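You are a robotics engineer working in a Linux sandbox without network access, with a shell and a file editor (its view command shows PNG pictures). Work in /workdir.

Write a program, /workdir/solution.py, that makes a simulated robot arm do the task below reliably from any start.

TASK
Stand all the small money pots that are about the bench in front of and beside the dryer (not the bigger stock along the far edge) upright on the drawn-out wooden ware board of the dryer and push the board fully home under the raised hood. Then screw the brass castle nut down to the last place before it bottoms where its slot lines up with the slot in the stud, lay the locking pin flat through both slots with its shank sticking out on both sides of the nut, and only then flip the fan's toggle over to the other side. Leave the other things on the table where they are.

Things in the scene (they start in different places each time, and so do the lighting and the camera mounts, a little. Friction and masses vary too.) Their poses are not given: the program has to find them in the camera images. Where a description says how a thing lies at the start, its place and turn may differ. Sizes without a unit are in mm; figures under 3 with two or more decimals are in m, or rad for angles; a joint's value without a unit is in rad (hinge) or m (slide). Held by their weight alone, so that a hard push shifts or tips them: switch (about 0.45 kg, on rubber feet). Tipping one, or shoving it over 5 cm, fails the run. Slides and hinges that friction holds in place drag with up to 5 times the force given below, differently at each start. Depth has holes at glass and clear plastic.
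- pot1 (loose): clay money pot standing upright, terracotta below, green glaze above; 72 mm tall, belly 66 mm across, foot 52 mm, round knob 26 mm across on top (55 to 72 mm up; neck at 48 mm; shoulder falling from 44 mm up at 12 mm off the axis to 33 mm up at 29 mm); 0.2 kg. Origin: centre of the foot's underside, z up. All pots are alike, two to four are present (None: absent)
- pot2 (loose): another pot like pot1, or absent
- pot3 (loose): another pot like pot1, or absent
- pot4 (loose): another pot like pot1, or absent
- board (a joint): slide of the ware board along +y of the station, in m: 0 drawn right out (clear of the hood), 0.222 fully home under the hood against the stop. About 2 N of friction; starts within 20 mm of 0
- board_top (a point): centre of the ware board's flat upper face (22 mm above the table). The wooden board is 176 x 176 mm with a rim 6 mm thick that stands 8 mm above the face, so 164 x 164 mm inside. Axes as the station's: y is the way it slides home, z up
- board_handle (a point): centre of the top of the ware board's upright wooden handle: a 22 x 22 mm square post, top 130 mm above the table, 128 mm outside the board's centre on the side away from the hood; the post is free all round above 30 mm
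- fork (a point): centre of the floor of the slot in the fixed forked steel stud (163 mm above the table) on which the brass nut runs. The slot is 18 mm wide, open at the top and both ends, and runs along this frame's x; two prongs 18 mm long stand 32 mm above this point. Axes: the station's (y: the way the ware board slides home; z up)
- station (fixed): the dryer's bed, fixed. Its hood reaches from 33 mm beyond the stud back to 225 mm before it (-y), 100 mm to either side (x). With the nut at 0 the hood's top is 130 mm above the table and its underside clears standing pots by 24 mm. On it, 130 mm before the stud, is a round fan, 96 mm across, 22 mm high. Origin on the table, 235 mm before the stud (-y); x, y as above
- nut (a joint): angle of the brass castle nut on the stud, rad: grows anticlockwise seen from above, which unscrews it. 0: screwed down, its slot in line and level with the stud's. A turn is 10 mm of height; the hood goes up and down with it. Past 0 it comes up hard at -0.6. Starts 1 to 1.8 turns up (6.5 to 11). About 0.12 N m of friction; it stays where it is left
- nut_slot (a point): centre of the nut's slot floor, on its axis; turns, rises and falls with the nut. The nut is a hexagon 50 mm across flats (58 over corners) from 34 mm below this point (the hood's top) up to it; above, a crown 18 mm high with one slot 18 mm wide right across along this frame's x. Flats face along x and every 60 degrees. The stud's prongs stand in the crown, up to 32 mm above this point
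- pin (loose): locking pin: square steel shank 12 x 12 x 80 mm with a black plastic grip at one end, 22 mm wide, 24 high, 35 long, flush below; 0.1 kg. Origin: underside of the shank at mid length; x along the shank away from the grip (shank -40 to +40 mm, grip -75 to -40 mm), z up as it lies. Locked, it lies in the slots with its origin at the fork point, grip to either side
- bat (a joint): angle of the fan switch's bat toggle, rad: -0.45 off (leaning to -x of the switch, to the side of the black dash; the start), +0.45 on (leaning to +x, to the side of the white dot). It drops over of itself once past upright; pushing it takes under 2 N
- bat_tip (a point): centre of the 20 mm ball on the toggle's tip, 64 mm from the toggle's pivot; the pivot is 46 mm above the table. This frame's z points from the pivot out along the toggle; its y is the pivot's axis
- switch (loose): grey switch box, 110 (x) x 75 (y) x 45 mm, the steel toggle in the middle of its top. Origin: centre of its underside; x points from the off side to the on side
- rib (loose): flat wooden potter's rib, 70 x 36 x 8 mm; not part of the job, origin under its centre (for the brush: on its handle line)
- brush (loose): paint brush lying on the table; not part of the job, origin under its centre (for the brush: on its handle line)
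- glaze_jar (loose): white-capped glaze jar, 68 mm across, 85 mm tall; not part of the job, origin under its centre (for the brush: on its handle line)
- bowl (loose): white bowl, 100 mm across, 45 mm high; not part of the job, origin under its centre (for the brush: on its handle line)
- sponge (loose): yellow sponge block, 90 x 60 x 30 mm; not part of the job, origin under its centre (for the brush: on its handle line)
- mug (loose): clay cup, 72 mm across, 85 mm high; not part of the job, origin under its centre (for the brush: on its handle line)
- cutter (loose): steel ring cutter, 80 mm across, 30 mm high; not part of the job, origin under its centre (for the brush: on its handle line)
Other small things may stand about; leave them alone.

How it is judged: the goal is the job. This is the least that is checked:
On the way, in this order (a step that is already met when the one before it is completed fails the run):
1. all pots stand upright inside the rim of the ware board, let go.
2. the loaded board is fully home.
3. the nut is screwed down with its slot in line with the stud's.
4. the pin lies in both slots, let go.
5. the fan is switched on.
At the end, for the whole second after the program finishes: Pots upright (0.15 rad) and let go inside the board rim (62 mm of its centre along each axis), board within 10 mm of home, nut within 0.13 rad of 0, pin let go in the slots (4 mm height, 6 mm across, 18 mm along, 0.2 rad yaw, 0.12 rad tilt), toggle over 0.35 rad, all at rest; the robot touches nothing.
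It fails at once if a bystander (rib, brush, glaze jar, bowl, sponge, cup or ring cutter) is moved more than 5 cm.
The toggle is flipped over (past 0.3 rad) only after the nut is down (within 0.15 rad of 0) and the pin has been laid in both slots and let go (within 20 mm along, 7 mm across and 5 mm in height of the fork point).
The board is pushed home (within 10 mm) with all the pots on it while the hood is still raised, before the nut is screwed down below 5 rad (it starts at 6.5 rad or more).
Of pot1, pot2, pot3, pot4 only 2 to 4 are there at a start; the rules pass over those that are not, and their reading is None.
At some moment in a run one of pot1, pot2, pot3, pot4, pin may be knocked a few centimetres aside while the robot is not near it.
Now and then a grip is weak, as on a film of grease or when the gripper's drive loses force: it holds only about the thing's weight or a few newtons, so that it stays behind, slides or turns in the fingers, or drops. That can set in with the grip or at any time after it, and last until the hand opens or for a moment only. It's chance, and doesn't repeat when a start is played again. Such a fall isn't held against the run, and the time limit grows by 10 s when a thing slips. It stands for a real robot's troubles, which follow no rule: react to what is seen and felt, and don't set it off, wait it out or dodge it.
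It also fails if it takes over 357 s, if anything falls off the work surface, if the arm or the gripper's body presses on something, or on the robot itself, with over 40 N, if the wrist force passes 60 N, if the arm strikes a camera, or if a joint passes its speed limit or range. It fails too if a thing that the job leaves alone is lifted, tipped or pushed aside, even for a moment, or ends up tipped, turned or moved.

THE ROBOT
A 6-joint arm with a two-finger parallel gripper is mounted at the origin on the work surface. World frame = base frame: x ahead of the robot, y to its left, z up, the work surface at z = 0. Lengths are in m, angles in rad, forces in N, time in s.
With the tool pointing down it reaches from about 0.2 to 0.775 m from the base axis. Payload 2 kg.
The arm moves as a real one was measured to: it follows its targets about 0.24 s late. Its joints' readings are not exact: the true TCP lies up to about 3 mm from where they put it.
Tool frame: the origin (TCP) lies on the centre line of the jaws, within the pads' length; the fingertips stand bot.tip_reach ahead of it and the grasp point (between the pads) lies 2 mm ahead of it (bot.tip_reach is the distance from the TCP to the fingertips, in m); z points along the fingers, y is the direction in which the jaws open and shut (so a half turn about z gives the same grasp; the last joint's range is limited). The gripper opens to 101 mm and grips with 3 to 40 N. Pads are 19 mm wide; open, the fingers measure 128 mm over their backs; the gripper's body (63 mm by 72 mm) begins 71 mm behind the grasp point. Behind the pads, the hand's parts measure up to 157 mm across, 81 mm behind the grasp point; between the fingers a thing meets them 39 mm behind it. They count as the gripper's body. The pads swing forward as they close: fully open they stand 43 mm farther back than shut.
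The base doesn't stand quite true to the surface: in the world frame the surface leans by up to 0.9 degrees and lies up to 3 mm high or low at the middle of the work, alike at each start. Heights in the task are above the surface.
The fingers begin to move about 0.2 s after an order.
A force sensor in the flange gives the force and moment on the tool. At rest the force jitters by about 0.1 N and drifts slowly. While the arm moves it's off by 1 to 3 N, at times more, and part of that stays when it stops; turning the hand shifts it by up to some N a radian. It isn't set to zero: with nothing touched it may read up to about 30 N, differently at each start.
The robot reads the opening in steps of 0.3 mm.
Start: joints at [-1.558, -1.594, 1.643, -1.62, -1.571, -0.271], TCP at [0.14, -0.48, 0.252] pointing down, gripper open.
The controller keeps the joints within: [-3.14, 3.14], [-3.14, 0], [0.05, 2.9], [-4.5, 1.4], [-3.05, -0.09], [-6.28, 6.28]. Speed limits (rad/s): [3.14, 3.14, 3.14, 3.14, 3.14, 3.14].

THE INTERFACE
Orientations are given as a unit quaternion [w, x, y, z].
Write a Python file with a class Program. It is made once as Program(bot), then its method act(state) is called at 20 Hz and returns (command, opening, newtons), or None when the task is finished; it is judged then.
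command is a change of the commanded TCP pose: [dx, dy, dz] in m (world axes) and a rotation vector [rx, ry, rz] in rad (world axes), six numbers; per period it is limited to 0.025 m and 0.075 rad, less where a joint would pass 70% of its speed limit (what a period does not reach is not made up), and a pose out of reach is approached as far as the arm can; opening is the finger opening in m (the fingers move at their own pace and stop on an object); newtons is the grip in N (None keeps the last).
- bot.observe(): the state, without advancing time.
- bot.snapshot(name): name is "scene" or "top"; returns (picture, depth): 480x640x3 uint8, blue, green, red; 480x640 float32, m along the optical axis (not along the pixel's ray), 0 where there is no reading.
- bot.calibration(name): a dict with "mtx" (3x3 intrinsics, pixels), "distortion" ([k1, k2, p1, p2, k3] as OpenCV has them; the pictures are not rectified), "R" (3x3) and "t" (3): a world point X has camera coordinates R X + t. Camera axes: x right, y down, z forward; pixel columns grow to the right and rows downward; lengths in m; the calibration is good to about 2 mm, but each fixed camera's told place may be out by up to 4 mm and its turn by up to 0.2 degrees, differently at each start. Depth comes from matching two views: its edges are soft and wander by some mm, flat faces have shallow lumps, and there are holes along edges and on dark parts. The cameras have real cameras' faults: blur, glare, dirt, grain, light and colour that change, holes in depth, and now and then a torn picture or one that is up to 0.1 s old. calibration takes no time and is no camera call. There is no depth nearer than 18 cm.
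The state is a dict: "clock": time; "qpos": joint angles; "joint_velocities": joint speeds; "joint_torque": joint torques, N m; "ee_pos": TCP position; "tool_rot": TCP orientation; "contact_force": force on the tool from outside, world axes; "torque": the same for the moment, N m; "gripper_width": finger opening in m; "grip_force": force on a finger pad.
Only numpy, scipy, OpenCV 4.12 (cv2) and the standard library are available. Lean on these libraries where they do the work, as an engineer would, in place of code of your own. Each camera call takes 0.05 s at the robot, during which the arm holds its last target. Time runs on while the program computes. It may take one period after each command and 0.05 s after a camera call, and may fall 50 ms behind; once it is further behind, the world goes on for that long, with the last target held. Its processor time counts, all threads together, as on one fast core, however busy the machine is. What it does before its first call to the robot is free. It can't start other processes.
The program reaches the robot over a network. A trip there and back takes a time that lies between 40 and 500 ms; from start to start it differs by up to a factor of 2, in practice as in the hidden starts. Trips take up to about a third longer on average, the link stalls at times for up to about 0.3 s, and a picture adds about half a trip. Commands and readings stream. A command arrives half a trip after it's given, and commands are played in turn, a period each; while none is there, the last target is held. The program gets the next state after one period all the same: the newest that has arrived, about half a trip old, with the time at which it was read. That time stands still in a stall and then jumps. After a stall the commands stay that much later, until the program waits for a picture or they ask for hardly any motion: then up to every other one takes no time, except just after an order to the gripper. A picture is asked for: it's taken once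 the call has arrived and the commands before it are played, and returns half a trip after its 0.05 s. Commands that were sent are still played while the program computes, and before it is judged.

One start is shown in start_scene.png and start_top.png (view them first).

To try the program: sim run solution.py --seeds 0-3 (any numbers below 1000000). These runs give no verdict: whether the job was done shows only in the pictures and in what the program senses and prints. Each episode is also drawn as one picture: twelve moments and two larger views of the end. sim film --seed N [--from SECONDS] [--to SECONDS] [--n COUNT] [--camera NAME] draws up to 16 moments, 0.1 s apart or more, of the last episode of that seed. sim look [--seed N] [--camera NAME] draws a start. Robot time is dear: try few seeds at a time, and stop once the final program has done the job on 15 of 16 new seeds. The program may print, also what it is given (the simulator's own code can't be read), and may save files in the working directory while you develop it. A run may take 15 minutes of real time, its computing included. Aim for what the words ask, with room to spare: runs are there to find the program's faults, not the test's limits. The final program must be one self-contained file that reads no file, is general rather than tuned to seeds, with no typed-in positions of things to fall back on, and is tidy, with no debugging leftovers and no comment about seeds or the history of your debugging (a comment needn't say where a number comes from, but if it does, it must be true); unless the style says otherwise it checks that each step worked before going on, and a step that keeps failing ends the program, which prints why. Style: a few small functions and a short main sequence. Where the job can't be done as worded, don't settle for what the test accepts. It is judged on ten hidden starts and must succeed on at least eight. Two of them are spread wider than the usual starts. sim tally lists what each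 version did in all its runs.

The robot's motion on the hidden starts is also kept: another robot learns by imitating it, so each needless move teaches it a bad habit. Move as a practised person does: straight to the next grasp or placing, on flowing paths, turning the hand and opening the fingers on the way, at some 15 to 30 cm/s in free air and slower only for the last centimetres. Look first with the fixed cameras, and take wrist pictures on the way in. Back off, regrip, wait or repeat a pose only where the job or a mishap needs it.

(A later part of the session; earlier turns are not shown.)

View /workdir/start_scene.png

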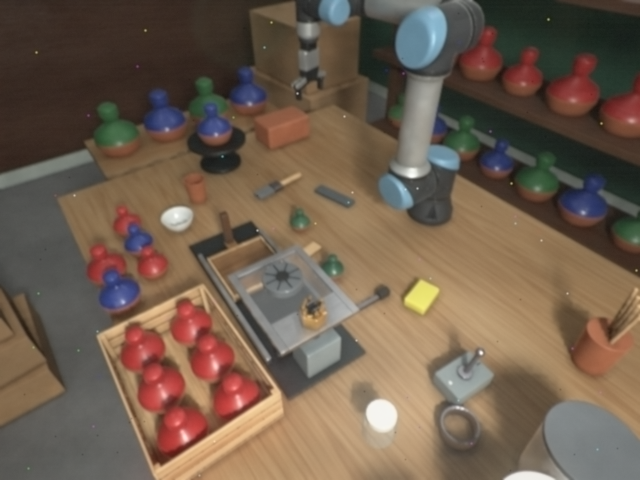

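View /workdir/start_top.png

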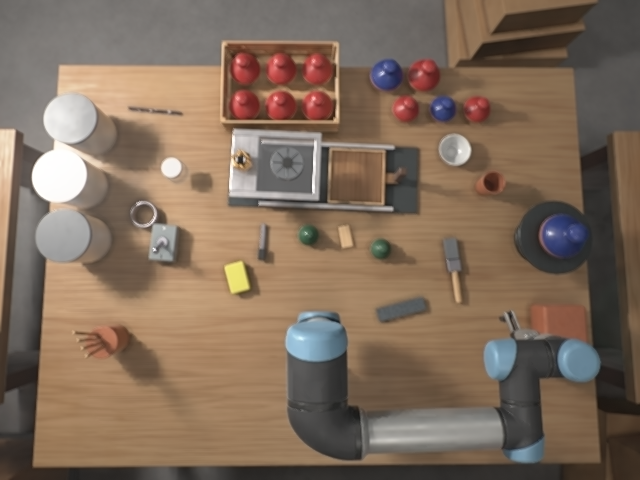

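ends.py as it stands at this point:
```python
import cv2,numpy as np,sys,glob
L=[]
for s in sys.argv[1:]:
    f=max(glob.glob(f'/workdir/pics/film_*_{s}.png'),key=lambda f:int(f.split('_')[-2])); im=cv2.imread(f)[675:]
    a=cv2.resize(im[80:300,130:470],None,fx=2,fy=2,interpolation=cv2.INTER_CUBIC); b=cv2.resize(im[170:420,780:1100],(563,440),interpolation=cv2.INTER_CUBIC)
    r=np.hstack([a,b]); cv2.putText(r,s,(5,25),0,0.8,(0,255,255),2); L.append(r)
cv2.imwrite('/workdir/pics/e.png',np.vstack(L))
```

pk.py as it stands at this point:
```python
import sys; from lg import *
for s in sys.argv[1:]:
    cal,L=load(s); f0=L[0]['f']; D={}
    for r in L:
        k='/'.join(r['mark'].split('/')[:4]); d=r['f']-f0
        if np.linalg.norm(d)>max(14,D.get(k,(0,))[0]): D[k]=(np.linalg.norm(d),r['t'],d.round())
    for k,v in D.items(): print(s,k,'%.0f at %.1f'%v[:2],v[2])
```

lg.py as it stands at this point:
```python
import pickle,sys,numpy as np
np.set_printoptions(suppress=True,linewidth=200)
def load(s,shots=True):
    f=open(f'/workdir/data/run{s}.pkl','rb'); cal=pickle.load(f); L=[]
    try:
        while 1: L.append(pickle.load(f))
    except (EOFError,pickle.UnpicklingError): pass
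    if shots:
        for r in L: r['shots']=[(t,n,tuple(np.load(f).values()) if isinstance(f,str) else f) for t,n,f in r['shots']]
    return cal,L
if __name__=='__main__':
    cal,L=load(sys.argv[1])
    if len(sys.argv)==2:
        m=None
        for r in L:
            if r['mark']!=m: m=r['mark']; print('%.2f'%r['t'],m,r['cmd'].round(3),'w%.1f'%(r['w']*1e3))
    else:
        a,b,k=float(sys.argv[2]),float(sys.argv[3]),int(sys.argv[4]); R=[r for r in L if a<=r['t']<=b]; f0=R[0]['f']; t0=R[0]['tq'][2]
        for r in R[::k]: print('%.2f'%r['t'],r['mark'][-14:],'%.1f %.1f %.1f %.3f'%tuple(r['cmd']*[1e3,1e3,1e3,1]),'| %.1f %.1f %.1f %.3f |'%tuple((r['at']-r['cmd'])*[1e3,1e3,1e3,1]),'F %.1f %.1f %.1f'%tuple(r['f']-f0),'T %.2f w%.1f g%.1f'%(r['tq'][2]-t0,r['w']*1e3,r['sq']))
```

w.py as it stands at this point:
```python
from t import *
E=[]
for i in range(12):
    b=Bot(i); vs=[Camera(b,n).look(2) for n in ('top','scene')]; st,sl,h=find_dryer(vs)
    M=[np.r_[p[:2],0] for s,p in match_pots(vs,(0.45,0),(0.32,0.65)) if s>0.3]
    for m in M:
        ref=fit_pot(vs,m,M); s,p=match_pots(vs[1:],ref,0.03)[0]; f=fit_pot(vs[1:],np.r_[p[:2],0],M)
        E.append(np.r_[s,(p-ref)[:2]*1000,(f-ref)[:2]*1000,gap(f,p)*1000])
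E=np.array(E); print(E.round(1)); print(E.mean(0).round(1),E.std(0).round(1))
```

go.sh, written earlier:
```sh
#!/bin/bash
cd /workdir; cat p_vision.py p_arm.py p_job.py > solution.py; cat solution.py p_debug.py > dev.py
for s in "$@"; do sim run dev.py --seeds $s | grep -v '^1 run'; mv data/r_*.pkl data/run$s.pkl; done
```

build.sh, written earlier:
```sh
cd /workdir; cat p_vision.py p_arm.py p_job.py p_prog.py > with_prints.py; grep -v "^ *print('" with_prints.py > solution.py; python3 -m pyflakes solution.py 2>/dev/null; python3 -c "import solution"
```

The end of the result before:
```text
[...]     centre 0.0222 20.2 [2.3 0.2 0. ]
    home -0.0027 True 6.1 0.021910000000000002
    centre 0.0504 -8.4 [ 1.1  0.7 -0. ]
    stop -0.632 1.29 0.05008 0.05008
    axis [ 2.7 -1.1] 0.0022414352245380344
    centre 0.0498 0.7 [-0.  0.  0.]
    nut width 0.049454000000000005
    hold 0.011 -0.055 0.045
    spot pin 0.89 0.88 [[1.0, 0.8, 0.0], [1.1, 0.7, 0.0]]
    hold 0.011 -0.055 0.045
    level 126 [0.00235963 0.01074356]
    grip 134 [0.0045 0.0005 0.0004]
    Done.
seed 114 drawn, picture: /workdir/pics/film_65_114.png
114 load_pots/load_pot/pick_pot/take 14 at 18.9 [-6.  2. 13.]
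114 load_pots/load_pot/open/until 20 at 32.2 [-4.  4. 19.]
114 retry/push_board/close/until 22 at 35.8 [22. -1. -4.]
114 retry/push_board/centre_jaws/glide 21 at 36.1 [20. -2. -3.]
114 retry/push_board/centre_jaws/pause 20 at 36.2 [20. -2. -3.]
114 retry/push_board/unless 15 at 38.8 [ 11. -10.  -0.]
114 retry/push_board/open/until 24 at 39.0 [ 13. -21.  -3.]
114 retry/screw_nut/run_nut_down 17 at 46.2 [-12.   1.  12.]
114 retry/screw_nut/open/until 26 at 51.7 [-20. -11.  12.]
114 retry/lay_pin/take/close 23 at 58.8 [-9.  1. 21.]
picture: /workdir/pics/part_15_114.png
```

```bash
cd /workdir && bash build.sh; md5sum solution.py; sim run solution.py --seeds 118-121 | grep -v drawn; sim tally | tail -1; python3 ends.py 118 119 120 121
```

View /workdir/pics/e.png

```text
31a94b0565e1336e2d7454f1c1e0a488  solution.py
seed 118: ran (70.35 s, 1.47 s of it while the program computed)
  peaks (forces smoothed over 0.04 s; joint_speed as a share of its limit): {'wrist_N': 26.11, 'joint_speed': 0.47}
  printed:
    Done.
seed 119: ran (62.52 s, 1.4 s of it while the program computed)
  peaks (forces smoothed over 0.04 s; joint_speed as a share of its limit): {'wrist_N': 44.18, 'joint_speed': 0.45}
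  printed:
    Done.
seed 120: ran (74.21 s, 1.48 s of it while the program computed)
  peaks (forces smoothed over 0.04 s; joint_speed as a share of its limit): {'wrist_N': 36.1, 'joint_speed': 0.46}
  printed:
    Done.
seed 121: ran (61.24 s, 1.38 s of it while the program computed)
  peaks (forces smoothed over 0.04 s; joint_speed as a share of its limit): {'wrist_N': 20.63, 'joint_speed': 0.44}
  printed:
    Done.
4 run
version 29, solution.py as it stands: 4 runs, on seeds 118-121; peak wrist force 44 N, highest fall 0 mm, largest shift of a thing to be left alone 0 mm
```

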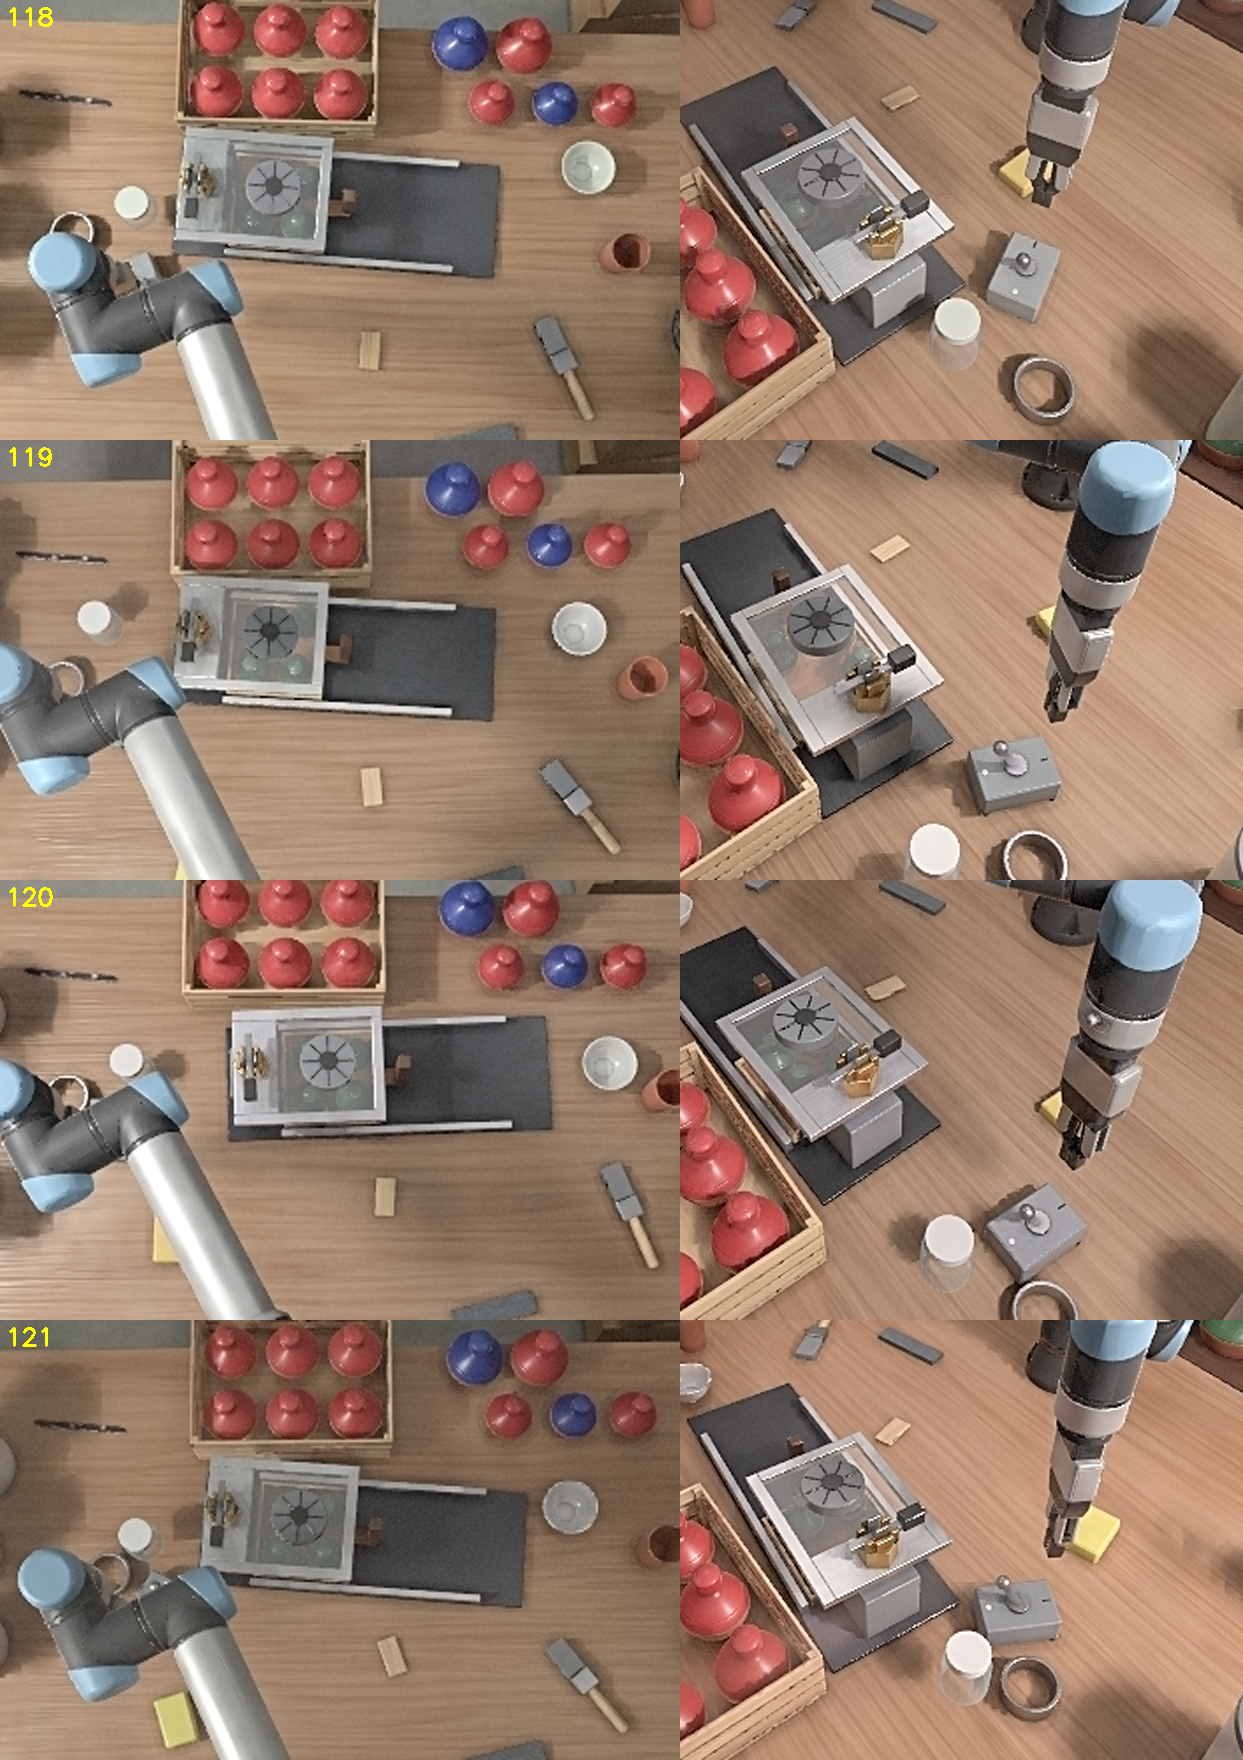

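```bash
cd /workdir && ./go.sh 119; python3 pk.py 119; sim run solution.py --seeds 122-125 | grep -v drawn; sim tally | tail -2; python3 ends.py 122 123 124 125
```

View /workdir/pics/e.png

```text
seed 119: ran (62.88 s, 1.57 s of it while the program computed)
  peaks (forces smoothed over 0.04 s; joint_speed as a share of its limit): {'wrist_N': 29.45, 'joint_speed': 0.45}
  printed:
    pots [0.77, 0.75, 0.73] [[-273.0, -242.0, 0.0], [-205.0, 225.0, 0.0], [-107.0, -294.0, 0.0]]
    see pin [(0.86, [0.393, 0.234, 0.0], 0.0)]
    survey [ 0.6371  0.0153 -0.0696] 0.0092 6.92 6.52 3
    spot 0.72 [0.9 0.4]
    spot 0.65 [ 0.2 -0.1]
    spot 0.71 [0.5 0.7]
    pots [0.63, 0.57, 0.49] [[34.0, -43.0, 22.0], [-46.0, 43.0, 22.0], [-44.0, -39.0, 22.0]]
    centre 0.0219 16.2 [ 1.7 -0.1  0. ]
    home -0.0024 True 9.5 0.021910000000000002
    centre 0.0523 -0.2 [ 0.1  0.1 -0. ]
    stop -0.714 0.89 0.051645 0.051645
    axis [ 1.9 -2.2] 0.0028700517943404044
    centre 0.0498 0.5 [ 0. -0. -0.]
    nut width 0.049454000000000005
    hold 0.011 -0.055 0.045
    spot pin 0.77 0.76 [[2.2, 1.2, 0.0], [2.1, -0.2, 0.0]]
    hold 0.011 -0.055 0.045
    level 96 [-0.00907299 -0.00221226]
    grip 176 [0.0012 0.0017 0.0016]
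    Done.
seed 119 drawn, picture: /workdir/pics/film_70_119.png
119 load_pots/load_pot/pick_pot/take 15 at 5.7 [-2.  1. 15.]
119 retry/push_board/close/until 19 at 28.0 [19. -4. -2.]
119 retry/push_board/centre_jaws/glide 17 at 28.3 [16. -4. -1.]
119 retry/push_board/centre_jaws/pause 17 at 28.4 [16. -4. -1.]
119 retry/push_board/unless 17 at 31.2 [  7. -15.   1.]
119 retry/push_board/open/until 32 at 31.5 [  6. -32.   0.]
119 retry/screw_nut/open/until 15 at 44.7 [10. 11. -2.]
seed 122: ran (68.45 s, 1.66 s of it while the program computed)
  peaks (forces smoothed over 0.04 s; joint_speed as a share of its limit): {'wrist_N': 20.46, 'joint_speed': 0.44}
  printed:
    44.3 s: the nut does not screw down yet
    Done.
seed 123: stopped at 54.13 s: the force at the wrist passed 60 N (54.13 s, 2.81 s of it while the program computed)
  peaks (forces smoothed over 0.04 s; joint_speed as a share of its limit): {'wrist_N': 61.25, 'joint_speed': 0.52}
seed 124: ran (77.22 s, 2.1 s of it while the program computed)
  peaks (forces smoothed over 0.04 s; joint_speed as a share of its limit): {'wrist_N': 21.35, 'joint_speed': 0.45}
  printed:
    59.2 s: the pin does not lie in the slots yet
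    Done.
seed 125: ran (73.74 s, 1.52 s of it while the program computed)
  peaks (forces smoothed over 0.04 s; joint_speed as a share of its limit): {'wrist_N': 29.4, 'joint_speed': 0.54}
  printed:
    Done.
4 run
version 28, dev.py: 2 runs, on seeds 114,119; peak wrist force 29 N, highest fall 1 mm, largest shift of a thing to be left alone 0 mm
version 29, solution.py as it stands: 8 runs, on seeds 118-125; peak wrist force 61 N, highest fall 1 mm, largest shift of a thing to be left alone 24 mm
```

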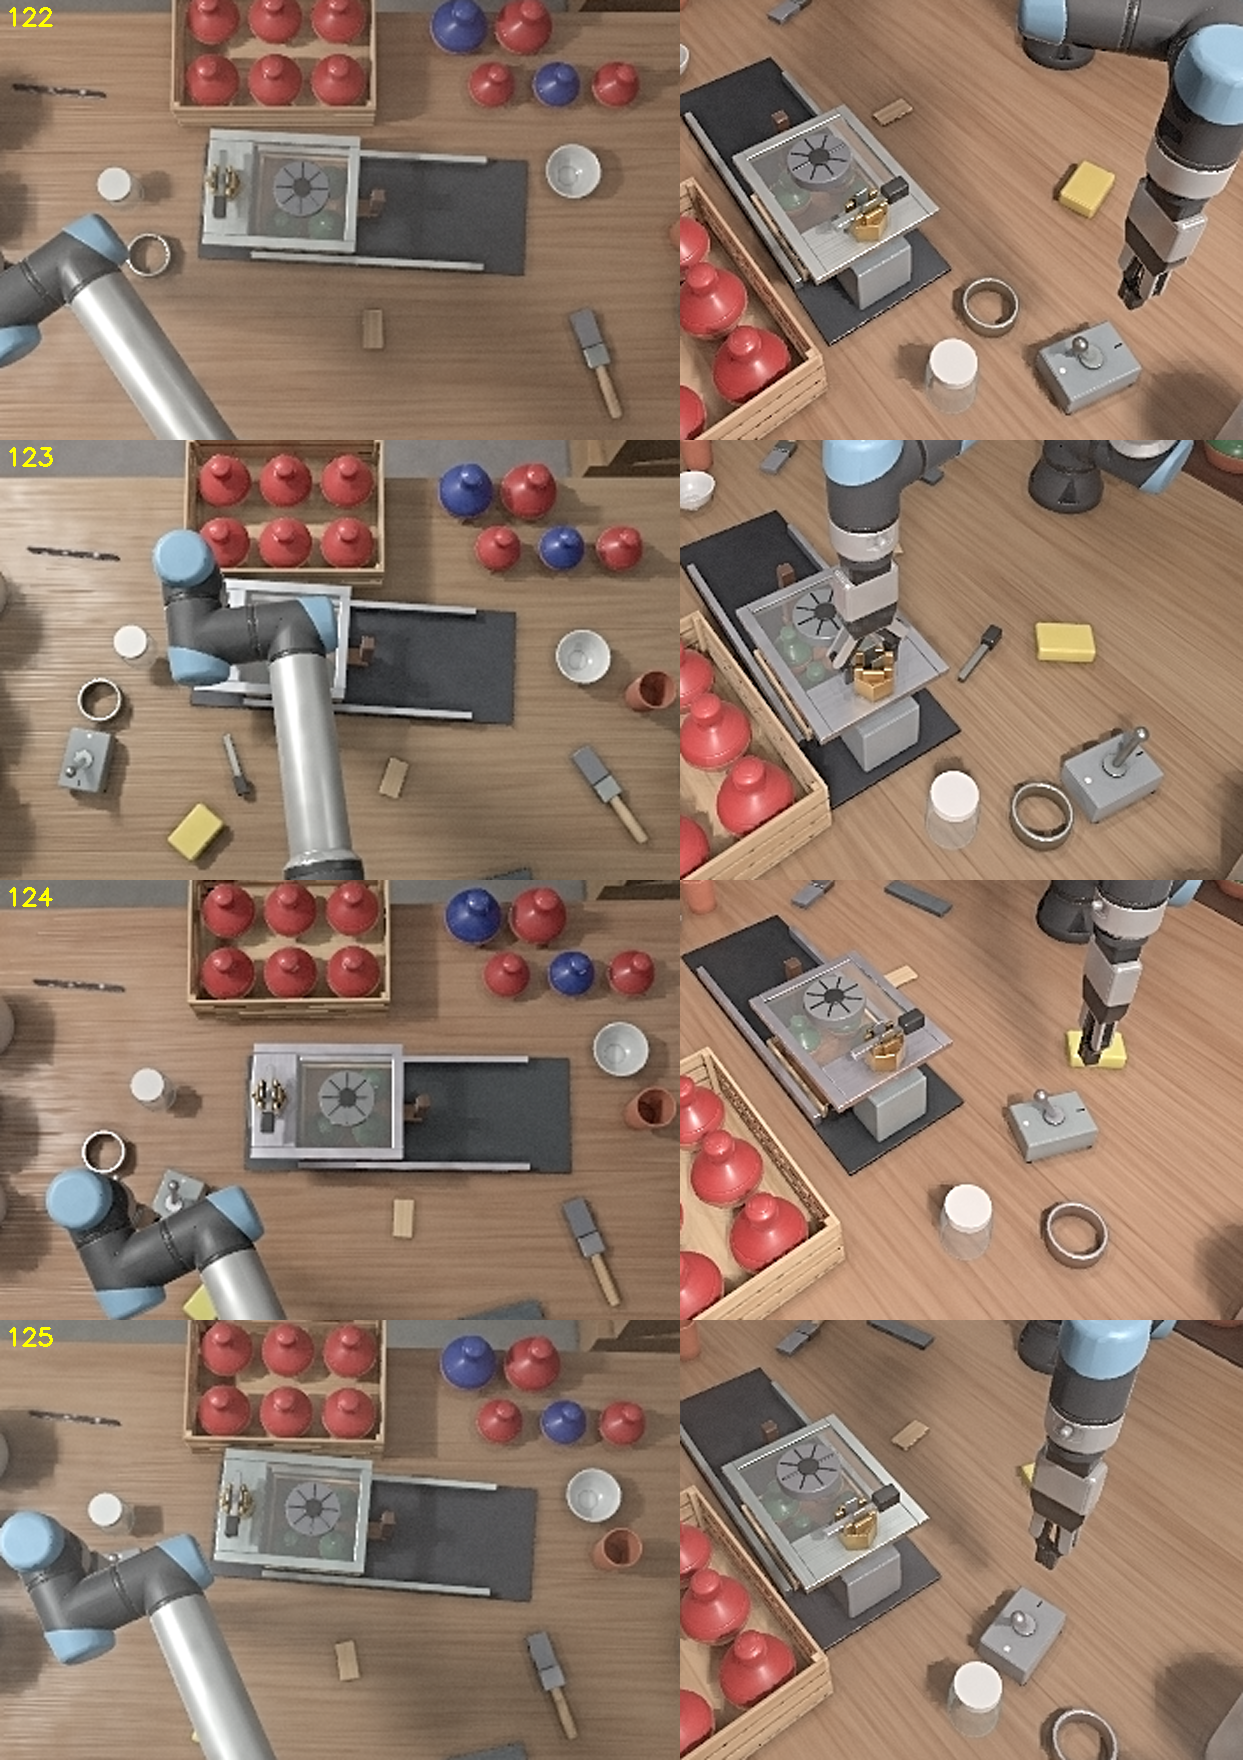

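```bash
cd /workdir && sim film --seed 123 --from 52.6 --to 54.1 --n 4;  sim film --seed 123 --from 42 --to 54.1 --n 16; sim film --seed 124 --from 51 --to 66 --n 16; python3 lg.py 119 52 57.5 2
```

View /workdir/pics/part_16_123.png

View /workdir/pics/part_18_124.png

```text
picture: /workdir/pics/part_16_123.png
picture: /workdir/pics/part_17_123.png
picture: /workdir/pics/part_18_124.png
52.02 ke/close/until 333.0 231.2 20.7 -3.137 | -0.0 -0.0 0.5 -0.000 | F 0.0 0.0 0.0 T 0.00 w45.1 g0.0
52.12 ke/close/until 333.0 231.2 20.7 -3.137 | -0.0 -0.0 0.2 -0.000 | F 0.5 -0.2 -0.6 T -0.01 w44.4 g0.0
52.23 ke/close/until 333.0 231.2 20.7 -3.137 | -0.0 0.0 0.1 -0.000 | F 0.7 -0.2 -0.7 T 0.00 w32.6 g0.0
52.33 ke/close/until 333.0 231.2 20.7 -3.137 | 0.1 0.1 0.2 0.000 | F -1.5 -0.6 10.3 T -0.01 w21.3 g21.3
52.43 ert_pin/unless 333.0 231.2 21.0 -3.137 | 0.2 0.1 -0.0 0.000 | F -1.1 -0.5 5.4 T -0.01 w21.3 g21.1
52.52 ert_pin/unless 333.0 231.2 25.3 -3.137 | 0.2 0.1 -4.3 0.000 | F -1.0 -0.1 5.8 T -0.01 w21.3 g21.2
52.63 ert_pin/unless 333.1 231.2 39.2 -3.137 | 0.1 0.1 -18.3 0.000 | F -1.1 -0.4 5.5 T -0.00 w21.3 g21.2
52.72 ert_pin/unless 334.9 231.3 62.3 -3.137 | -1.7 -0.0 -41.3 0.001 | F 0.6 0.1 0.1 T 0.00 w21.3 g21.7
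52.81 ert_pin/unless 341.9 231.8 87.5 -3.139 | -9.0 -0.7 -65.4 0.002 | F 0.3 -0.1 -2.3 T 0.00 w21.3 g21.8
52.92 ert_pin/unless 355.4 232.8 110.7 -3.143 | -22.5 -1.7 -81.6 0.006 | F 1.0 -0.3 -2.9 T 0.00 w21.3 g21.8
53.02 ert_pin/unless 372.5 234.0 132.6 -3.147 | -38.5 -2.7 -89.9 0.010 | F 0.8 0.2 -2.4 T 0.00 w21.0 g24.3
53.12 ert_pin/unless 390.3 235.3 154.1 -3.152 | -52.5 -3.6 -92.3 0.014 | F 0.4 0.2 -2.8 T 0.00 w21.0 g24.2
53.22 ert_pin/unless 408.9 236.6 174.9 -3.157 | -63.9 -4.3 -93.3 0.018 | F -0.3 0.1 -3.2 T 0.01 w21.0 g24.2
53.33 ert_pin/unless 428.9 238.0 194.2 -3.163 | -71.1 -4.7 -88.7 0.020 | F -0.4 -0.4 -2.4 T 0.00 w21.0 g24.2
53.42 ert_pin/unless 450.1 239.5 212.4 -3.168 | -77.5 -5.1 -84.7 0.021 | F 0.5 0.1 -2.0 T -0.01 w21.0 g24.2
53.52 ert_pin/unless 472.1 241.1 228.8 -3.174 | -82.8 -5.5 -79.5 0.023 | F 0.3 1.0 -1.8 T -0.01 w21.0 g24.2
53.63 ert_pin/unless 496.0 242.8 240.2 -3.181 | -86.9 -5.8 -68.5 0.024 | F -0.0 0.9 -1.9 T -0.00 w21.0 g24.2
53.73 ert_pin/unless 522.2 244.7 244.9 -3.188 | -93.4 -6.3 -53.7 0.026 | F 0.8 -0.9 -1.3 T -0.01 w21.0 g24.2
53.81 ert_pin/unless 549.9 246.7 245.7 -3.195 | -105.6 -7.1 -40.6 0.029 | F 1.3 -0.1 -1.3 T -0.00 w21.0 g24.2
53.92 ert_pin/unless 576.5 248.6 245.2 -3.203 | -106.6 -7.2 -21.6 0.029 | F 1.3 -0.4 -0.6 T -0.01 w21.0 g24.2
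54.02 ert_pin/unless 596.6 250.0 243.3 -3.208 | -102.9 -6.9 -8.6 0.028 | F -0.3 0.8 -2.3 T -0.01 w21.0 g24.2
54.13 ert_pin/unless 606.2 250.7 241.0 -3.211 | -84.9 -5.7 0.6 0.023 | F -0.7 -0.6 -0.1 T -0.01 w21.0 g24.2
54.23 ert_pin/unless 608.2 250.8 239.8 -3.211 | -62.9 -4.1 4.4 0.017 | F -0.1 -0.9 -0.7 T -0.01 w21.0 g24.2
54.33 ert_pin/unless 608.2 250.8 239.7 -3.211 | -39.0 -2.5 4.9 0.011 | F 1.0 0.1 -0.3 T -0.01 w21.0 g24.2
54.42 ert_pin/unless 608.2 250.8 239.7 -3.211 | -21.0 -1.4 3.5 0.006 | F 0.7 -1.2 -1.8 T -0.00 w21.0 g24.2
54.52 ert_pin/unless 608.2 250.8 239.7 -3.211 | -10.2 -0.7 1.8 0.003 | F 0.7 -0.5 -2.3 T -0.02 w21.0 g24.2
54.89 n/lower/unless 608.2 250.8 239.4 -3.211 | -0.6 -0.0 0.3 0.000 | F 0.0 0.1 -1.9 T -0.02 w21.0 g24.2
54.99 n/lower/unless 608.2 250.8 237.5 -3.211 | -0.3 -0.0 2.1 0.000 | F -0.3 0.2 -1.7 T -0.01 w21.0 g24.2
55.09 n/lower/unless 608.2 250.8 233.4 -3.211 | -0.1 -0.0 6.2 -0.000 | F -0.4 0.1 -1.5 T -0.01 w21.0 g24.2
55.19 n/lower/unless 608.2 250.8 227.7 -3.211 | -0.1 -0.0 11.7 -0.000 | F -0.4 0.0 -1.7 T -0.01 w21.0 g24.2
55.30 n/lower/unless 608.2 250.8 221.7 -3.211 | -0.0 -0.0 16.5 -0.000 | F 0.3 0.3 -1.4 T -0.01 w21.0 g24.2
55.40 n/lower/unless 608.2 250.8 215.7 -3.211 | -0.0 0.0 19.9 -0.000 | F 0.4 0.0 -1.3 T -0.01 w21.0 g24.2
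55.48 n/lower/unless 608.2 250.8 209.7 -3.211 | -0.0 0.0 22.7 0.000 | F 0.2 -0.1 -1.3 T -0.01 w21.0 g24.2
55.59 n/lower/unless 608.2 250.8 203.7 -3.211 | 0.0 0.0 23.5 -0.000 | F 0.2 0.0 -1.8 T -0.01 w21.0 g24.2
55.70 n/lower/unless 608.2 250.8 197.7 -3.211 | 0.0 0.0 23.6 0.000 | F 0.7 0.7 -1.8 T -0.01 w21.0 g24.2
55.80 n/lower/unless 608.2 250.8 192.0 -3.211 | 0.0 0.0 23.7 -0.000 | F 0.6 -0.5 -1.7 T -0.01 w21.0 g24.2
55.89 n/lower/unless 608.2 250.8 187.9 -3.211 | 0.0 0.0 22.6 -0.000 | F 1.1 -0.8 -1.3 T 0.00 w21.0 g24.2
55.99 n/lower/unless 608.2 250.8 186.0 -3.211 | 0.0 0.0 18.6 -0.000 | F 0.0 0.1 -1.6 T -0.00 w21.0 g24.2
56.09 n/lower/unless 608.2 250.8 185.7 -3.211 | 0.0 -0.0 13.1 -0.000 | F 0.5 -0.5 -1.1 T 0.01 w21.0 g24.2
56.20 n/lower/unless 608.2 250.8 185.7 -3.211 | 0.3 0.1 8.3 0.000 | F -0.6 0.0 4.6 T -0.01 w21.0 g24.9
56.30 n/lower/unless 608.2 250.8 185.7 -3.211 | 0.3 0.1 4.8 0.000 | F -0.6 0.1 3.9 T -0.00 w21.0 g24.9
56.39 n/lower/unless 608.2 250.8 185.7 -3.211 | 0.2 0.1 2.7 0.000 | F -1.1 0.2 4.5 T -0.00 w21.0 g25.0
56.48 n/lower/unless 608.2 250.8 185.7 -3.211 | 0.2 0.1 1.6 0.000 | F -0.9 0.3 4.4 T 0.00 w21.0 g25.0
56.56 pin/open/until 608.2 250.8 185.7 -3.211 | 0.2 0.1 1.2 0.000 | F -0.7 -0.1 4.4 T -0.00 w21.0 g25.0
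56.69 pin/open/until 608.2 250.8 185.7 -3.211 | 0.2 0.1 0.8 0.000 | F -1.4 -0.2 4.6 T -0.00 w21.0 g25.1
56.77 pin/open/until 608.2 250.8 185.7 -3.211 | 0.2 0.1 0.7 0.000 | F -0.8 -0.1 5.4 T -0.02 w21.0 g25.1
56.89 pin/open/until 608.2 250.8 185.7 -3.211 | 0.2 0.1 0.7 0.000 | F -1.3 -0.2 5.4 T -0.01 w21.0 g25.1
57.00 lay_pin/travel 608.2 250.8 187.2 -3.211 | -0.0 0.0 -1.4 -0.000 | F 0.1 -0.4 -0.3 T -0.00 w32.6 g0.0
57.10 lay_pin/travel 608.2 250.8 195.9 -3.211 | 0.0 -0.0 -10.2 -0.000 | F 0.1 -0.2 -0.4 T -0.01 w40.1 g0.0
57.19 lay_pin/travel 607.4 252.0 213.7 -3.213 | 0.9 -1.2 -28.0 0.002 | F 0.2 -0.2 -0.4 T -0.02 w40.1 g0.0
57.30 lay_pin/travel 602.3 258.8 231.4 -3.226 | 5.9 -8.0 -45.2 0.015 | F 1.0 -0.1 -1.2 T -0.00 w40.1 g0.0
57.40 lay_pin/travel 591.0 274.0 238.3 -3.253 | 17.1 -23.1 -48.8 0.042 | F 0.2 -0.1 -2.9 T -0.00 w40.1 g0.0
57.49 lay_pin/travel 575.8 294.4 234.4 -3.291 | 32.2 -43.2 -36.8 0.079 | F -0.1 -1.1 -2.0 T -0.01 w40.1 g0.0
```

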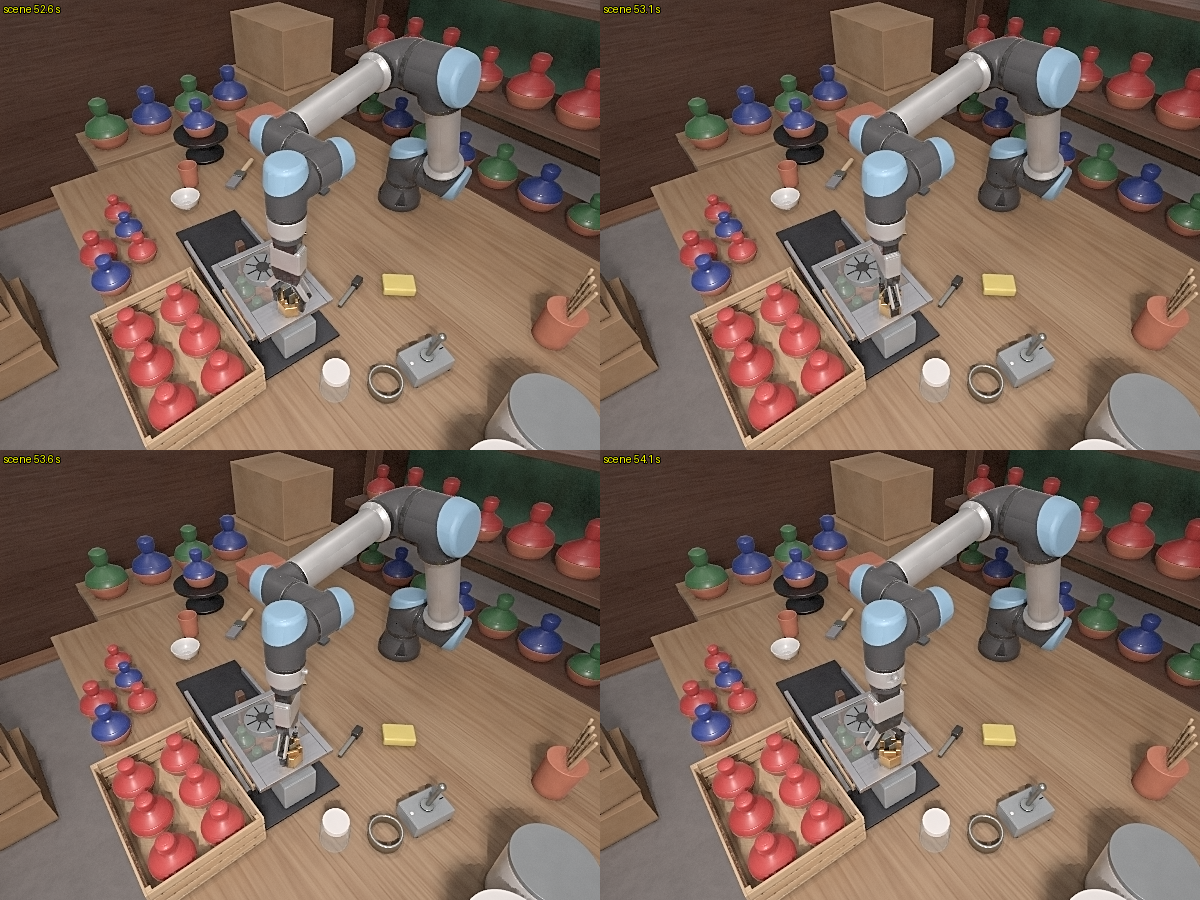

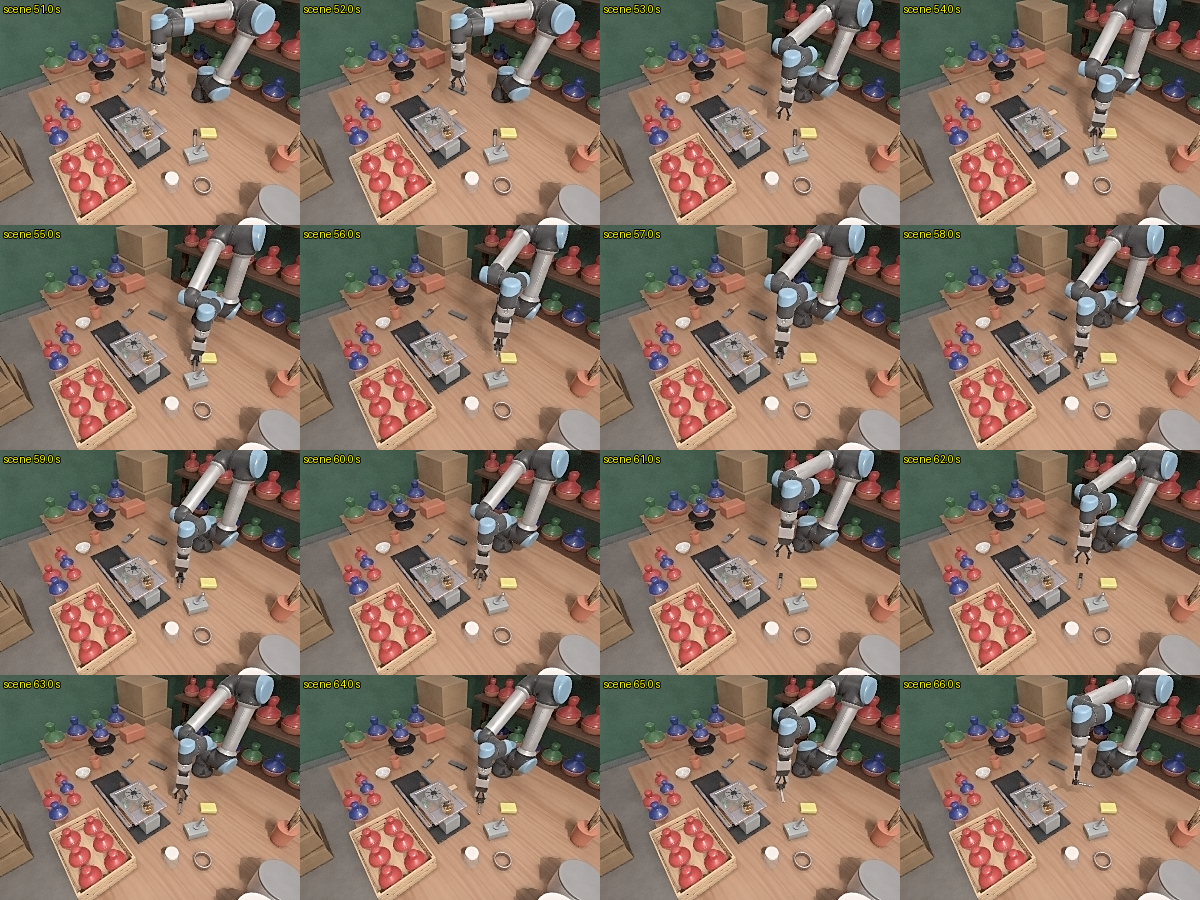

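```bash
cd /workdir && cat > w.py <<'E'
from lg import load
import numpy as np
for seed in (20,21,100,104,108,110,117,119):
    cal,L=load(seed)
    for i,r in enumerate(L[:-30]):
        if '/take/' in r['mark'] and '/take/' not in L[i+1]['mark']:
            R=L[i:i+22]
            print(seed,'pin' if 'pin' in r['mark'] else 'pot','op',round(R[2]['op']*1000,1),'g',' '.join('%.1f'%x['sq'] for x in R[1:]),'| w',sorted({round(x['w']*1000,1) for x in R})[::-1])
            if len({round(x['w']*1000,1) for x in R[1:]})>1: print('      z',' '.join('%.0f'%((x['at'][2]-r['at'][2])*1000) for x in R[1:]))
E
python3 w.py; ./go.sh 123; python3 pk.py 123
```

```text
20 pot op 23.0 g 11.3 11.3 11.3 11.3 11.3 11.1 10.9 10.9 10.9 10.9 10.9 10.9 10.9 10.9 10.9 10.9 10.9 10.9 10.9 10.9 10.9 | w [25.0]
20 pot op 23.0 g 10.6 10.6 10.6 10.6 10.6 10.4 10.1 10.1 10.1 10.1 10.1 10.1 10.1 10.1 10.1 10.1 10.1 10.1 10.1 10.1 10.1 | w [25.0]
20 pot op 23.0 g 10.3 10.3 10.3 10.3 10.3 10.1 10.0 10.0 10.0 10.0 10.0 10.0 8.2 0.0 0.0 0.0 0.0 0.0 0.0 0.0 0.0 | w [56.0, 25.0, 23.5, 23.2]
      z -0 0 -0 0 0 0 0 1 2 5 11 14 23 29 36 44 51 56 62 71 133
20 pot op 23.0 g 9.8 9.8 9.7 9.8 9.7 9.6 9.6 9.5 9.4 9.4 9.4 9.4 9.5 9.5 9.5 9.5 9.5 9.5 9.5 9.5 9.5 | w [25.0]
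20 pin op 19.3 g 21.2 21.2 21.3 21.3 21.3 21.3 21.7 21.8 21.8 21.8 21.8 21.8 21.8 21.8 21.8 21.8 21.8 21.8 21.8 21.8 21.8 | w [21.3]
21 pot op 23.0 g 10.5 10.5 10.5 10.5 10.5 10.3 10.1 10.1 10.1 10.1 10.1 10.1 10.1 10.1 10.1 10.1 10.1 10.1 10.1 10.1 10.1 | w [25.0]
21 pot op 23.0 g 10.6 10.6 10.6 10.6 10.6 10.5 10.1 10.1 10.1 10.1 10.1 10.1 10.1 10.1 10.1 10.1 10.1 10.1 10.1 10.1 10.1 | w [25.0]
21 pot op 23.0 g 10.1 10.1 10.1 10.1 10.1 9.9 9.8 9.8 9.8 9.8 9.8 9.8 9.8 9.8 9.8 9.8 9.8 9.8 9.8 9.8 9.8 | w [25.0]
21 pin op 19.3 g 22.3 22.3 22.3 22.3 22.3 21.8 22.0 22.0 22.0 22.0 22.0 22.0 22.0 22.0 22.0 22.0 22.0 22.0 22.0 22.0 22.0 | w [21.3]
100 pot op 23.0 g 13.3 13.3 13.3 13.3 13.3 13.3 13.1 13.7 13.7 13.7 13.7 13.7 13.6 11.1 0.0 0.0 0.0 0.0 0.0 0.0 0.0 | w [56.0, 25.0, 24.7, 24.1, 23.2]
      z -0 -0 -0 -0 -0 -0 0 0 1 3 7 11 20 28 36 45 51 62 72 81 140
100 pot op 23.0 g 13.2 13.2 13.2 13.2 13.2 13.2 13.2 13.7 13.7 13.7 13.7 13.7 13.7 13.7 13.7 13.7 13.7 13.7 13.7 13.7 13.7 | w [25.0]
100 pot op 23.0 g 13.6 13.6 13.6 13.6 13.6 13.6 13.3 13.7 13.7 13.7 13.7 13.7 13.7 13.7 13.7 13.7 13.7 13.7 13.7 13.7 13.7 | w [25.0]
100 pot op 23.0 g 12.7 12.7 12.7 12.7 12.7 12.6 13.2 13.7 13.7 13.7 13.7 13.7 13.7 13.7 13.7 13.7 13.7 13.7 13.7 13.7 13.7 | w [25.0]
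100 pot op 23.0 g 12.8 13.2 13.2 13.3 13.3 13.2 13.3 13.6 13.7 13.7 13.7 13.7 13.7 13.7 13.7 13.7 13.7 13.7 13.7 13.7 13.7 | w [25.0]
100 pin op 19.3 g 21.2 21.2 21.2 21.2 21.2 21.1 21.6 21.7 21.8 21.8 21.8 21.8 21.8 21.8 21.8 21.8 21.8 21.8 21.8 21.8 21.8 | w [21.3]
104 pot op 23.0 g 12.7 12.7 12.7 12.7 12.7 12.9 13.7 13.7 13.7 13.7 13.7 13.7 13.7 13.7 13.7 13.7 13.7 13.7 13.7 13.7 13.7 | w [25.0]
104 pot op 23.0 g 12.6 12.6 12.6 12.6 12.6 12.7 13.7 13.7 13.7 13.7 13.7 13.7 13.7 13.7 13.7 13.7 13.7 13.7 13.7 13.7 13.7 | w [25.0]
104 pot op 23.0 g 13.6 13.6 13.6 13.6 13.6 13.4 13.6 13.6 13.6 13.6 13.6 13.6 13.6 13.6 13.6 13.6 13.6 13.6 13.6 13.6 13.6 | w [25.0]
104 pot op 23.0 g 12.8 12.8 12.8 12.8 12.8 12.8 13.7 13.7 13.7 13.7 13.7 13.7 13.7 13.7 13.7 13.7 13.7 13.7 13.7 13.7 13.7 | w [25.0]
104 pin op 19.3 g 21.2 21.2 21.3 21.3 21.2 21.3 21.7 21.7 21.7 21.7 21.7 21.8 21.8 21.8 21.8 21.8 21.8 21.8 21.8 21.8 21.8 | w [21.3]
108 pot op 23.0 g 13.8 13.8 13.8 13.8 13.8 13.7 13.5 13.6 13.6 13.6 13.6 13.6 13.6 13.6 13.6 13.6 13.6 13.6 13.6 13.6 13.6 | w [25.0]
108 pot op 23.0 g 12.7 12.7 12.7 12.7 12.7 12.7 12.7 13.0 13.0 13.7 13.7 13.7 13.7 13.7 13.7 13.7 13.7 13.7 13.7 13.7 13.7 | w [25.0]
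108 pot op 23.0 g 13.0 13.0 13.1 13.1 13.1 13.0 13.6 13.6 13.6 13.6 13.6 13.6 13.6 13.6 13.6 13.6 13.6 13.6 13.6 13.6 13.6 | w [25.0]
108 pin op 19.9 g 13.5 13.5 13.5 13.5 13.5 13.4 13.8 13.8 13.8 13.9 13.9 13.9 13.9 13.9 13.9 13.9 13.9 13.9 13.9 13.9 13.9 | w [21.9]
110 pot op 23.0 g 15.1 15.1 15.1 15.1 15.1 14.8 14.6 14.6 14.6 14.6 14.6 14.6 14.6 14.6 14.7 14.7 14.7 14.7 14.7 14.7 14.7 | w [25.0]
110 pot op 23.0 g 12.3 12.3 12.3 12.3 12.3 12.7 13.7 13.7 13.7 13.7 13.7 13.7 13.7 13.7 13.7 13.7 13.7 13.7 13.7 13.7 13.7 | w [25.0]
110 pot op 23.0 g 12.8 12.8 12.8 12.8 12.7 13.1 13.5 13.5 13.7 13.7 13.7 13.7 13.7 13.7 13.7 13.7 13.7 13.7 13.7 13.7 13.7 | w [25.0]
110 pot op 23.0 g 13.0 13.0 13.0 13.0 13.0 13.2 13.7 13.7 13.7 13.7 13.7 13.7 13.7 13.7 13.7 13.7 13.7 13.7 13.7 13.7 13.7 | w [25.0]
110 pin op 19.6 g 13.7 13.7 13.7 13.7 13.6 13.9 13.9 14.0 14.0 14.0 14.0 15.8 15.8 15.8 15.2 15.2 15.2 15.2 15.2 15.2 15.2 | w [21.6, 21.3]
      z 0 -0 -0 -0 0 0 0 2 5 9 15 22 22 22 56 66 75 84 95 106 117
117 pot op 23.0 g 12.6 12.6 12.6 12.6 12.6 12.6 13.0 13.7 13.7 13.7 13.7 13.7 13.7 13.7 13.7 13.7 13.7 13.7 13.7 13.7 13.7 | w [25.0]
117 pot op 23.0 g 12.7 12.7 12.7 12.7 12.7 12.7 13.1 13.7 13.7 13.7 13.7 13.7 13.7 13.7 13.7 13.7 13.7 13.7 13.7 13.7 13.7 | w [25.0]
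117 pot op 23.0 g 13.7 13.7 13.7 13.7 13.7 13.7 13.4 13.6 13.6 13.6 13.6 13.6 13.6 13.6 13.6 13.6 13.6 13.6 13.6 13.6 13.6 | w [25.0]
117 pot op 23.0 g 12.7 12.7 12.7 12.7 12.7 12.7 13.0 13.6 13.6 13.6 13.6 13.6 13.6 13.6 13.6 13.6 13.6 13.6 13.6 13.6 13.6 | w [25.0]
117 pin op 19.3 g 22.0 22.1 22.1 22.1 22.1 22.1 21.8 21.9 21.9 21.9 21.9 22.0 22.0 22.0 22.0 22.0 21.9 21.9 21.9 21.9 21.9 | w [21.3]
119 pot op 23.0 g 12.7 12.7 12.7 12.7 12.7 12.7 13.1 13.7 13.7 13.7 13.7 13.7 13.7 13.7 13.7 13.7 13.7 13.7 13.7 13.7 13.7 | w [25.0]
119 pot op 23.0 g 12.9 12.9 12.9 12.9 12.9 12.9 13.4 13.6 13.6 13.6 13.6 13.6 13.6 13.6 13.6 13.6 13.6 13.6 13.6 13.6 13.6 | w [25.0]
119 pot op 23.0 g 13.0 13.0 13.0 13.0 13.0 12.9 12.9 13.7 13.7 13.7 13.7 13.7 13.8 13.8 13.8 13.8 13.8 13.8 13.8 13.8 13.8 | w [25.0]
119 pin op 19.3 g 21.1 21.2 21.2 21.2 21.2 21.1 21.7 21.8 21.8 21.8 21.8 15.7 24.3 24.2 24.2 24.2 24.2 24.2 24.2 24.2 24.2 | w [21.6, 21.3, 21.0]
      z -0 -0 -0 0 0 0 0 0 1 5 8 15 22 32 41 50 61 74 85 94 107
seed 123: stopped at 51.88 s: the force at the wrist passed 60 N (51.88 s, 1.23 s of it while the program computed)
  peaks (forces smoothed over 0.04 s; joint_speed as a share of its limit): {'wrist_N': 61.01, 'joint_speed': 0.52}
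  printed:
    pots [0.76, 0.68, 0.59, 0.55] [[-176.0, -68.0, 0.0], [-94.0, -334.0, 0.0], [-202.0, -197.0, 0.0], [-171.0, 205.0, 0.0]]
    see pin [(0.79, [0.45, 0.219, 0.349], 0.0)]
    survey [ 0.6354 -0.0007 -0.0604] 0.0054 9.57 8.59 4
    spot 0.67 [-0.4  0.1]
    spot 0.73 [-0.8 -1. ]
    spot 0.14 [-0.1  0.1]
    spot 0.65 [ 0.7 -0.1]
    pots [0.64, 0.63, 0.46, 0.42] [[-40.0, -42.0, 22.0], [39.0, -46.0, 22.0], [-41.0, 35.0, 22.0], [39.0, 36.0, 22.0]]
    centre 0.0219 -15.5 [-1.2  0.1 -0. ]
    home 0.0002 True 9.8 0.021910000000000002
    centre 0.0513 3.1 [0.6 0.  0. ]
    stop 0.398 2.01 0.050706 0.050706
    axis [ 1.3 -3.7] 0.0037093582504117793
seed 123 drawn, picture: /workdir/pics/film_75_123.png
123 retry/push_board/close/until 20 at 33.6 [-15.   4.  13.]
123 retry/push_board/centre_jaws/glide 19 at 33.7 [-15.   3.  12.]
123 retry/push_board/unless 19 at 33.9 [-14.   4.  12.]
123 retry/push_board/open/until 22 at 36.7 [  4. -22.  -0.]
123 retry/screw_nut/open/until 51 at 51.8 [ -4. -50.  11.]
```

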